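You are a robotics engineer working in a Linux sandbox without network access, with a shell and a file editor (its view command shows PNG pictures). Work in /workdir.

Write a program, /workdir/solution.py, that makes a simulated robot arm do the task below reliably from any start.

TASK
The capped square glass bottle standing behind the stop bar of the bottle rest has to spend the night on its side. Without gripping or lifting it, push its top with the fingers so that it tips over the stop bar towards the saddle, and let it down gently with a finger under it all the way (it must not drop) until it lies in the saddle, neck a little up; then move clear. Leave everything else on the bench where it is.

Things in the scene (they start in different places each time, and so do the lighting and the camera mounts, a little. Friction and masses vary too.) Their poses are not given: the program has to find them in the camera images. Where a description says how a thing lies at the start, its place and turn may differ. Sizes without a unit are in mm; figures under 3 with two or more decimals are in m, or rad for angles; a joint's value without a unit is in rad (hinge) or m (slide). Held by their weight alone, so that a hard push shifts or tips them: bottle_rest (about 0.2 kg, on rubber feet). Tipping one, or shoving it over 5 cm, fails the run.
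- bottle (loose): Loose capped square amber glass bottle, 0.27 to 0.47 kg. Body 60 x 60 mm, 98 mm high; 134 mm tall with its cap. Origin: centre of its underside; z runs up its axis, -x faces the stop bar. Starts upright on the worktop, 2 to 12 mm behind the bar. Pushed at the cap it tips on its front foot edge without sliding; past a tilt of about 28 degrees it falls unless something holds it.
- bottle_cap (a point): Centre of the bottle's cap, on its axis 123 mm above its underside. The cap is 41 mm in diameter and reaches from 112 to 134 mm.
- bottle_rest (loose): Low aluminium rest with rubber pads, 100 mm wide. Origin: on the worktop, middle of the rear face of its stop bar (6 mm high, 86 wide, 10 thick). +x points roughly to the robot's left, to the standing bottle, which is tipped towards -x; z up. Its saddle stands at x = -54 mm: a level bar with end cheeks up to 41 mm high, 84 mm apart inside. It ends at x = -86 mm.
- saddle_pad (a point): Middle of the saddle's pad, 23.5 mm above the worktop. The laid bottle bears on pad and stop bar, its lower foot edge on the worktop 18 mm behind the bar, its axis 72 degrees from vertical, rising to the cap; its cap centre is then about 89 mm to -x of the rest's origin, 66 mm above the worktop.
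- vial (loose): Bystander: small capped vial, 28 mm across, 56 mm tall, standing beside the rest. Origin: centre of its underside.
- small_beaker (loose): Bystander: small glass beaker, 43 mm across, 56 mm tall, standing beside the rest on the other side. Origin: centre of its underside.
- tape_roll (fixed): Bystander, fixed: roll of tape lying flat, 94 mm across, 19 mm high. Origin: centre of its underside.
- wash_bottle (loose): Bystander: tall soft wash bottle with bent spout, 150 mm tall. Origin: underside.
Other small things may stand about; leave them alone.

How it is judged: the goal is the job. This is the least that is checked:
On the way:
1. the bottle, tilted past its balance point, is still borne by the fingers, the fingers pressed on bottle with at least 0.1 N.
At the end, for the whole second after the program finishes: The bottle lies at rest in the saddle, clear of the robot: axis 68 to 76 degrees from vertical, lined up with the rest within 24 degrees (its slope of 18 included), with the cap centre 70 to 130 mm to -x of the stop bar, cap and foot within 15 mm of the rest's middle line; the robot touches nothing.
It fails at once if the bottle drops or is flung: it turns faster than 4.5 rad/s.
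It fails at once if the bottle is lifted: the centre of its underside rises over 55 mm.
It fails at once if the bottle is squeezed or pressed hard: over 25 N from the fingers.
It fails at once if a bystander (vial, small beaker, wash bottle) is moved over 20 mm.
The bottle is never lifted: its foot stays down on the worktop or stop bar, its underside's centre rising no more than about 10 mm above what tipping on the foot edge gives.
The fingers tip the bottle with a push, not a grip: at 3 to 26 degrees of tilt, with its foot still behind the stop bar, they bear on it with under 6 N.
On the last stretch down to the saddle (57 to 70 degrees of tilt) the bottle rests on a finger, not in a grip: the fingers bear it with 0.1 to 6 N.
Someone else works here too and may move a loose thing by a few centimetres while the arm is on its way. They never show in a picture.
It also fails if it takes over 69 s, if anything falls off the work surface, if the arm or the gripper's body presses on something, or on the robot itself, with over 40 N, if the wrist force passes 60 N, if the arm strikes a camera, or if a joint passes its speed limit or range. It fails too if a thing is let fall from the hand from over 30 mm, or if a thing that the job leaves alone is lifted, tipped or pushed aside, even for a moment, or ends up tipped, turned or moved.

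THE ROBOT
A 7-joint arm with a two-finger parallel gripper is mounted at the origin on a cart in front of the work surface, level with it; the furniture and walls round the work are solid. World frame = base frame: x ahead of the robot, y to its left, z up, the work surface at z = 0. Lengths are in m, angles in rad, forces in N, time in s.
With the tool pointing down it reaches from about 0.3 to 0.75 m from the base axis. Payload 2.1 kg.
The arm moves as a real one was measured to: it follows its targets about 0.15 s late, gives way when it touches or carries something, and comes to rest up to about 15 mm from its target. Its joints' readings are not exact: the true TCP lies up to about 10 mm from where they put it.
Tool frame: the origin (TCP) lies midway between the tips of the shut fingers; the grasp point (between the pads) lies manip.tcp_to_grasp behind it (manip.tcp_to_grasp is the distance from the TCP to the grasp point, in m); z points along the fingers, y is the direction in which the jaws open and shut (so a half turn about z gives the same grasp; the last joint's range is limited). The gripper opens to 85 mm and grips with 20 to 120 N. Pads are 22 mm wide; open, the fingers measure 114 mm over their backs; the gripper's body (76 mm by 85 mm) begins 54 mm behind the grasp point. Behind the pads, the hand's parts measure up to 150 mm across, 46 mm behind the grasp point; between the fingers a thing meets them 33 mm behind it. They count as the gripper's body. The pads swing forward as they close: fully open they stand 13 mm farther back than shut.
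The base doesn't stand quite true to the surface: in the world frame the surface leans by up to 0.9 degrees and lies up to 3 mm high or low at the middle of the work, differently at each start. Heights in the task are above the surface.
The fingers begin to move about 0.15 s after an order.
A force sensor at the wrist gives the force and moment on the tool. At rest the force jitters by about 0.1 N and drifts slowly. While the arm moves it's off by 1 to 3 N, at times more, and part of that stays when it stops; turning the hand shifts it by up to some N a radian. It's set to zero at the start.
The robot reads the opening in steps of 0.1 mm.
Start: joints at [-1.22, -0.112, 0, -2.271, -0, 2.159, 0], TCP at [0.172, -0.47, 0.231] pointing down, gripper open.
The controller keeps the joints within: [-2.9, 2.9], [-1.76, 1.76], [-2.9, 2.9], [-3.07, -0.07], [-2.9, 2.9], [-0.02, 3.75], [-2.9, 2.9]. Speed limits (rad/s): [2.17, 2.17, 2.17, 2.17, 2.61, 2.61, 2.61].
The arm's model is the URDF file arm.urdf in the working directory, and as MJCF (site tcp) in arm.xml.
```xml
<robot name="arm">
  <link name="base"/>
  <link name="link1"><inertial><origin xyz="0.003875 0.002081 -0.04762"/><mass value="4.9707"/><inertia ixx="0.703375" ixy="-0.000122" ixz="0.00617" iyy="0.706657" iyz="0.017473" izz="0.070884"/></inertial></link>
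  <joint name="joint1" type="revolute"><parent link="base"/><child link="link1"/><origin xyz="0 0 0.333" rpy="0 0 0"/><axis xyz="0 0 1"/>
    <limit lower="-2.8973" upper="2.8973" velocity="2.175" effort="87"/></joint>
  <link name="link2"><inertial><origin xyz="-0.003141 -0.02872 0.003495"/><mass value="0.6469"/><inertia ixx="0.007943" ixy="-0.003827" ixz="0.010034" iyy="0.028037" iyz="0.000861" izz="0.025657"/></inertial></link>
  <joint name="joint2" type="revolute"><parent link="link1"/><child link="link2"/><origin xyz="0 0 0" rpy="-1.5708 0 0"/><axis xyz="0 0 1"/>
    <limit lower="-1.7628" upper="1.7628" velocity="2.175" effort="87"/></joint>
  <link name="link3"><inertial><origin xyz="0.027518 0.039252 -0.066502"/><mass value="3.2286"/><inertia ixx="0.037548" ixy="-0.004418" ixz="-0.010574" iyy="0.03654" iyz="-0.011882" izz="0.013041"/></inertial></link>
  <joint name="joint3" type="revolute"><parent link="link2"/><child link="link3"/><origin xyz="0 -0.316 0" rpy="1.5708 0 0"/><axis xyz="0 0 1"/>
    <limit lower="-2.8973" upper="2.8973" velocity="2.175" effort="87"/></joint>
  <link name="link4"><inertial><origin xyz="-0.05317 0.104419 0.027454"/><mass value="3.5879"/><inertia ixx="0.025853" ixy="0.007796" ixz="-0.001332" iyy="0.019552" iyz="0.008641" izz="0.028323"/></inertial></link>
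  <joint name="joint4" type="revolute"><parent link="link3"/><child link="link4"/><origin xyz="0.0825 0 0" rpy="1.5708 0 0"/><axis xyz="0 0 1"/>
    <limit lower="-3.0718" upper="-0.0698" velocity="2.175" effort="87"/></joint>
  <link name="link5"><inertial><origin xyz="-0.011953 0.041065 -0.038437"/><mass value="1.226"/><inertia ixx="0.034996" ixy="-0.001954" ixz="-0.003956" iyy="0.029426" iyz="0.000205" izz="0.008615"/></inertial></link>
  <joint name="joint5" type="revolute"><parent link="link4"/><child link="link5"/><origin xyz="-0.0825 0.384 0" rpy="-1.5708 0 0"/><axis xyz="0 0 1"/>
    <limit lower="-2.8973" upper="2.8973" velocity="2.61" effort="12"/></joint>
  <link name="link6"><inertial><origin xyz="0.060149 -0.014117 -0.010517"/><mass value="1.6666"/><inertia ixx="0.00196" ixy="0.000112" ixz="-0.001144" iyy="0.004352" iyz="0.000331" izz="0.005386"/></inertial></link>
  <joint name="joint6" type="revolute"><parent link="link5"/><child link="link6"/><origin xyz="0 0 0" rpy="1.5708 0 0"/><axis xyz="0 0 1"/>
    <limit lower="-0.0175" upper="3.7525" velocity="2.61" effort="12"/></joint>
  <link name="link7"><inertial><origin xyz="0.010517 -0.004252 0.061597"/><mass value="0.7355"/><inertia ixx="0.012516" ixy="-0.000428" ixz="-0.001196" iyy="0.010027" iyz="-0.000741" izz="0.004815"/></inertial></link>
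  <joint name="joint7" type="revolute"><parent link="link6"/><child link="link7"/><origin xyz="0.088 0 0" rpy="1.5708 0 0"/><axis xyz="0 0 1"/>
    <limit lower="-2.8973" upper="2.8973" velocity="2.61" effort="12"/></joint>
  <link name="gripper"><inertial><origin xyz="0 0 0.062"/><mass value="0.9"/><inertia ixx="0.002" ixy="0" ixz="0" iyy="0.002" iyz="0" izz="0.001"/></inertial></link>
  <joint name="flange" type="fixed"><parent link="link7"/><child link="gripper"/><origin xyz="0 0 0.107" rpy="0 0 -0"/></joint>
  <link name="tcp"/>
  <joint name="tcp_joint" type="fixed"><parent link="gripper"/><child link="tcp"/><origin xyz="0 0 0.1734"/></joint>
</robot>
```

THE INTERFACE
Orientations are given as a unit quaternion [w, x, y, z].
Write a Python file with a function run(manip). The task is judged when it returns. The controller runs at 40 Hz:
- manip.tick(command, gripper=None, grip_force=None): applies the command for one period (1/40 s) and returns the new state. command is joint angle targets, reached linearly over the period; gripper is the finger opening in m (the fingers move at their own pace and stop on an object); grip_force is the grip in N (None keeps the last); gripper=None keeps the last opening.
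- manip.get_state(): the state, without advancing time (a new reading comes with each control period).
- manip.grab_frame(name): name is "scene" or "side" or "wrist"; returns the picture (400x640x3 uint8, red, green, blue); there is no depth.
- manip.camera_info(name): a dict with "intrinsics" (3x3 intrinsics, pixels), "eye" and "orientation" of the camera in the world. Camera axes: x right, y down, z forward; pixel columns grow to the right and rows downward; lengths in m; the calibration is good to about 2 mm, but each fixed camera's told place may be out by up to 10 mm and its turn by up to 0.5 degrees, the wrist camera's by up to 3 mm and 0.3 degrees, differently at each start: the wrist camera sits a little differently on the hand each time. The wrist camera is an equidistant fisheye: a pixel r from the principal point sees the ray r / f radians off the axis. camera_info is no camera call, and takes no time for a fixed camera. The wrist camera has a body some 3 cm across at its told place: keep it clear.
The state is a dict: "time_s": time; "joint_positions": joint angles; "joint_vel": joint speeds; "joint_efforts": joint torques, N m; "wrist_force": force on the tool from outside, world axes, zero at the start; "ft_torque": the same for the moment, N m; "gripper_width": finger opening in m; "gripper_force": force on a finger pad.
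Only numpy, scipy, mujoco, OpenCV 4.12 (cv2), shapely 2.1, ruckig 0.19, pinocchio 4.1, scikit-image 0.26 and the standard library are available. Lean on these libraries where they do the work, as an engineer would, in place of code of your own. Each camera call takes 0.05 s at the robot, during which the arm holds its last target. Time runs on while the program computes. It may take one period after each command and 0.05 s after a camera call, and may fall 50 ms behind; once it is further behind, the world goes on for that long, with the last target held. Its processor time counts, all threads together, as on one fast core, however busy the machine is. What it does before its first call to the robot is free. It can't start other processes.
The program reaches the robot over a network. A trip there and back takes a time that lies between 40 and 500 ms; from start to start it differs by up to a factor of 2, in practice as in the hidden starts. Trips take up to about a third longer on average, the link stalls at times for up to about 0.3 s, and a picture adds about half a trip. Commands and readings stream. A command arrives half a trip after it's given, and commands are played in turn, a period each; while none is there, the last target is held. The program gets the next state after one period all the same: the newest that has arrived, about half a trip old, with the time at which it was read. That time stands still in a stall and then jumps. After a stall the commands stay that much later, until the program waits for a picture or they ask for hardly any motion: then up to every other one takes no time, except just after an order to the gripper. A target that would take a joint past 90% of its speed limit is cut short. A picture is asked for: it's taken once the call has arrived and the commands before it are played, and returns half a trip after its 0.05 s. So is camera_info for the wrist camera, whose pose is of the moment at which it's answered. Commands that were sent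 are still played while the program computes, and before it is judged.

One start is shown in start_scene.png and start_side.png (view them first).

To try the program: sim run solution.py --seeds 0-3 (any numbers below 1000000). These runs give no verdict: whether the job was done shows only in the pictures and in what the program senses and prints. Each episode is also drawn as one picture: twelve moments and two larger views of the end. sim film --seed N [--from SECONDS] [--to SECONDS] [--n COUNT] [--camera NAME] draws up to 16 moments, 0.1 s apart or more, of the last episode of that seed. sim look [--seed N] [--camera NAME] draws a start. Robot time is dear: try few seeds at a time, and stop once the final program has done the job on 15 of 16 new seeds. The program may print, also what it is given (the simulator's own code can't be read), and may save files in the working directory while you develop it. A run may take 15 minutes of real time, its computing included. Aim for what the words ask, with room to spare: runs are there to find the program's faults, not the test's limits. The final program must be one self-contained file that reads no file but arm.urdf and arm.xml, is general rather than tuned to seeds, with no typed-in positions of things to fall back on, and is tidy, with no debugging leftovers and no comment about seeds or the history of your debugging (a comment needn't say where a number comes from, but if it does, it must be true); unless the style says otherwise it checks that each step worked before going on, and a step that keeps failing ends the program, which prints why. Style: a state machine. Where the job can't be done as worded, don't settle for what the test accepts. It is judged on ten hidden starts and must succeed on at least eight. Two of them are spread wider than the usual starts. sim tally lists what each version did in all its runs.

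View /workdir/start_scene.png

View /workdir/start_side.png

```bash
cd /workdir; ls -la; cat arm.xml; sim --help; sim run --help; sim look --help; sim film --help; nproc; python --version
```

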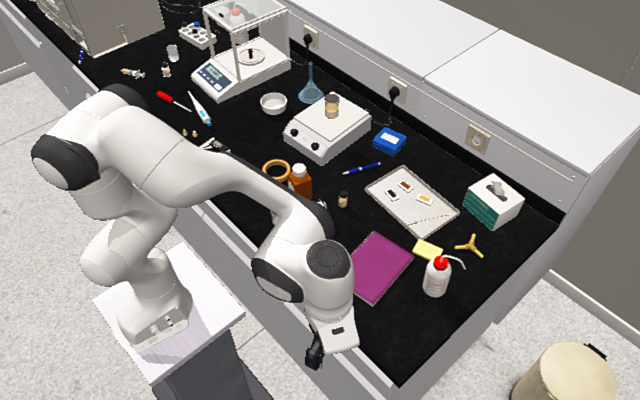

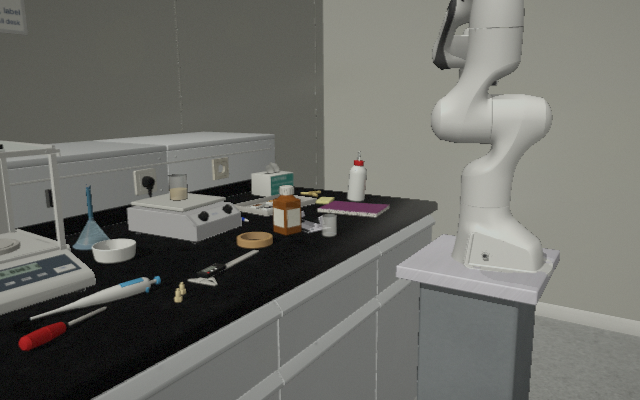

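```text
total 772
drwxr-xr-x  3 agent agent   4096 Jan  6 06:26 .
drwxr-xr-x 23 root  root    4096 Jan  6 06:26 ..
-rw-r--r--  1 agent agent   3563 Jan  1  1970 arm.urdf
-rw-r--r--  1 agent agent   2534 Jan  1  1970 arm.xml
drwxr-xr-x  2 agent agent   4096 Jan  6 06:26 pics
-rw-r--r--  1 agent agent 418722 Jan  1  1970 start_scene.png
-rw-r--r--  1 agent agent 345927 Jan  1  1970 start_side.png
<mujoco model="arm">
  <compiler angle="radian" eulerseq="XYZ"/>
  <worldbody>
    <body name="link1" pos="0 0 0.333" euler="0 0 0">
      <joint name="joint1" axis="0 0 1" range="-2.8973 2.8973" armature="0.178"/>
      <inertial pos="0.003875 0.002081 -0.04762" mass="4.9707" fullinertia="0.703375 0.706657 0.070884 -0.000122 0.00617 0.017473"/>
      <body name="link2" pos="0 0 0" euler="-1.5708 0 0">
        <joint name="joint2" axis="0 0 1" range="-1.7628 1.7628" armature="0.224"/>
        <inertial pos="-0.003141 -0.02872 0.003495" mass="0.6469" fullinertia="0.007943 0.028037 0.025657 -0.003827 0.010034 0.000861"/>
        <body name="link3" pos="0 -0.316 0" euler="1.5708 0 0">
          <joint name="joint3" axis="0 0 1" range="-2.8973 2.8973" armature="0.163"/>
          <inertial pos="0.027518 0.039252 -0.066502" mass="3.2286" fullinertia="0.037548 0.03654 0.013041 -0.004418 -0.010574 -0.011882"/>
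          <body name="link4" pos="0.0825 0 0" euler="1.5708 0 0">
            <joint name="joint4" axis="0 0 1" range="-3.0718 -0.0698" armature="0.0147"/>
            <inertial pos="-0.05317 0.104419 0.027454" mass="3.5879" fullinertia="0.025853 0.019552 0.028323 0.007796 -0.001332 0.008641"/>
            <body name="link5" pos="-0.0825 0.384 0" euler="-1.5708 0 0">
              <joint name="joint5" axis="0 0 1" range="-2.8973 2.8973" armature="0.0793"/>
              <inertial pos="-0.011953 0.041065 -0.038437" mass="1.226" fullinertia="0.034996 0.029426 0.008615 -0.001954 -0.003956 0.000205"/>
              <body name="link6" pos="0 0 0" euler="1.5708 0 0">
                <joint name="joint6" axis="0 0 1" range="-0.0175 3.7525" armature="0.0414"/>
                <inertial pos="0.060149 -0.014117 -0.010517" mass="1.6666" fullinertia="0.00196 0.004352 0.005386 0.000112 -0.001144 0.000331"/>
                <body name="link7" pos="0.088 0 0" euler="1.5708 0 0">
                  <joint name="joint7" axis="0 0 1" range="-2.8973 2.8973" armature="0.0268"/>
                  <inertial pos="0.010517 -0.004252 0.061597" mass="0.7355" fullinertia="0.012516 0.010027 0.004815 -0.000428 -0.001196 -0.000741"/>
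                  <body name="gripper" pos="0 0 0.107" euler="0 0 -0">
                    <inertial pos="0 0 0.062" mass="0.9" diaginertia="0.002 0.002 0.001"/>
                    <site name="tcp" pos="0 0 0.1734"/>
                  </body>
                </body>
              </body>
            </body>
          </body>
        </body>
      </body>
    </body>
  </worldbody>
</mujoco>usage: sim [-h] {run,look,film,tally} ...

positional arguments:
  {run,look,film,tally}

options:
  -h, --help            show this help message and exit
usage: sim run [-h] [--seeds SEEDS] [--film] program

positional arguments:
  program

options:
  -h, --help     show this help message and exit
  --seeds SEEDS
  --film
usage: sim look [-h] [--seed SEED] [--camera CAMERA]

options:
  -h, --help       show this help message and exit
  --seed SEED
  --camera CAMERA
usage: sim film [-h] [--seed SEED] [--from START] [--to STOP] [--n N]
                [--camera CAMERA]

options:
  -h, --help       show this help message and exit
  --seed SEED
  --from START
  --to STOP
  --n N
  --camera CAMERA
4
Python 3.13.15
```

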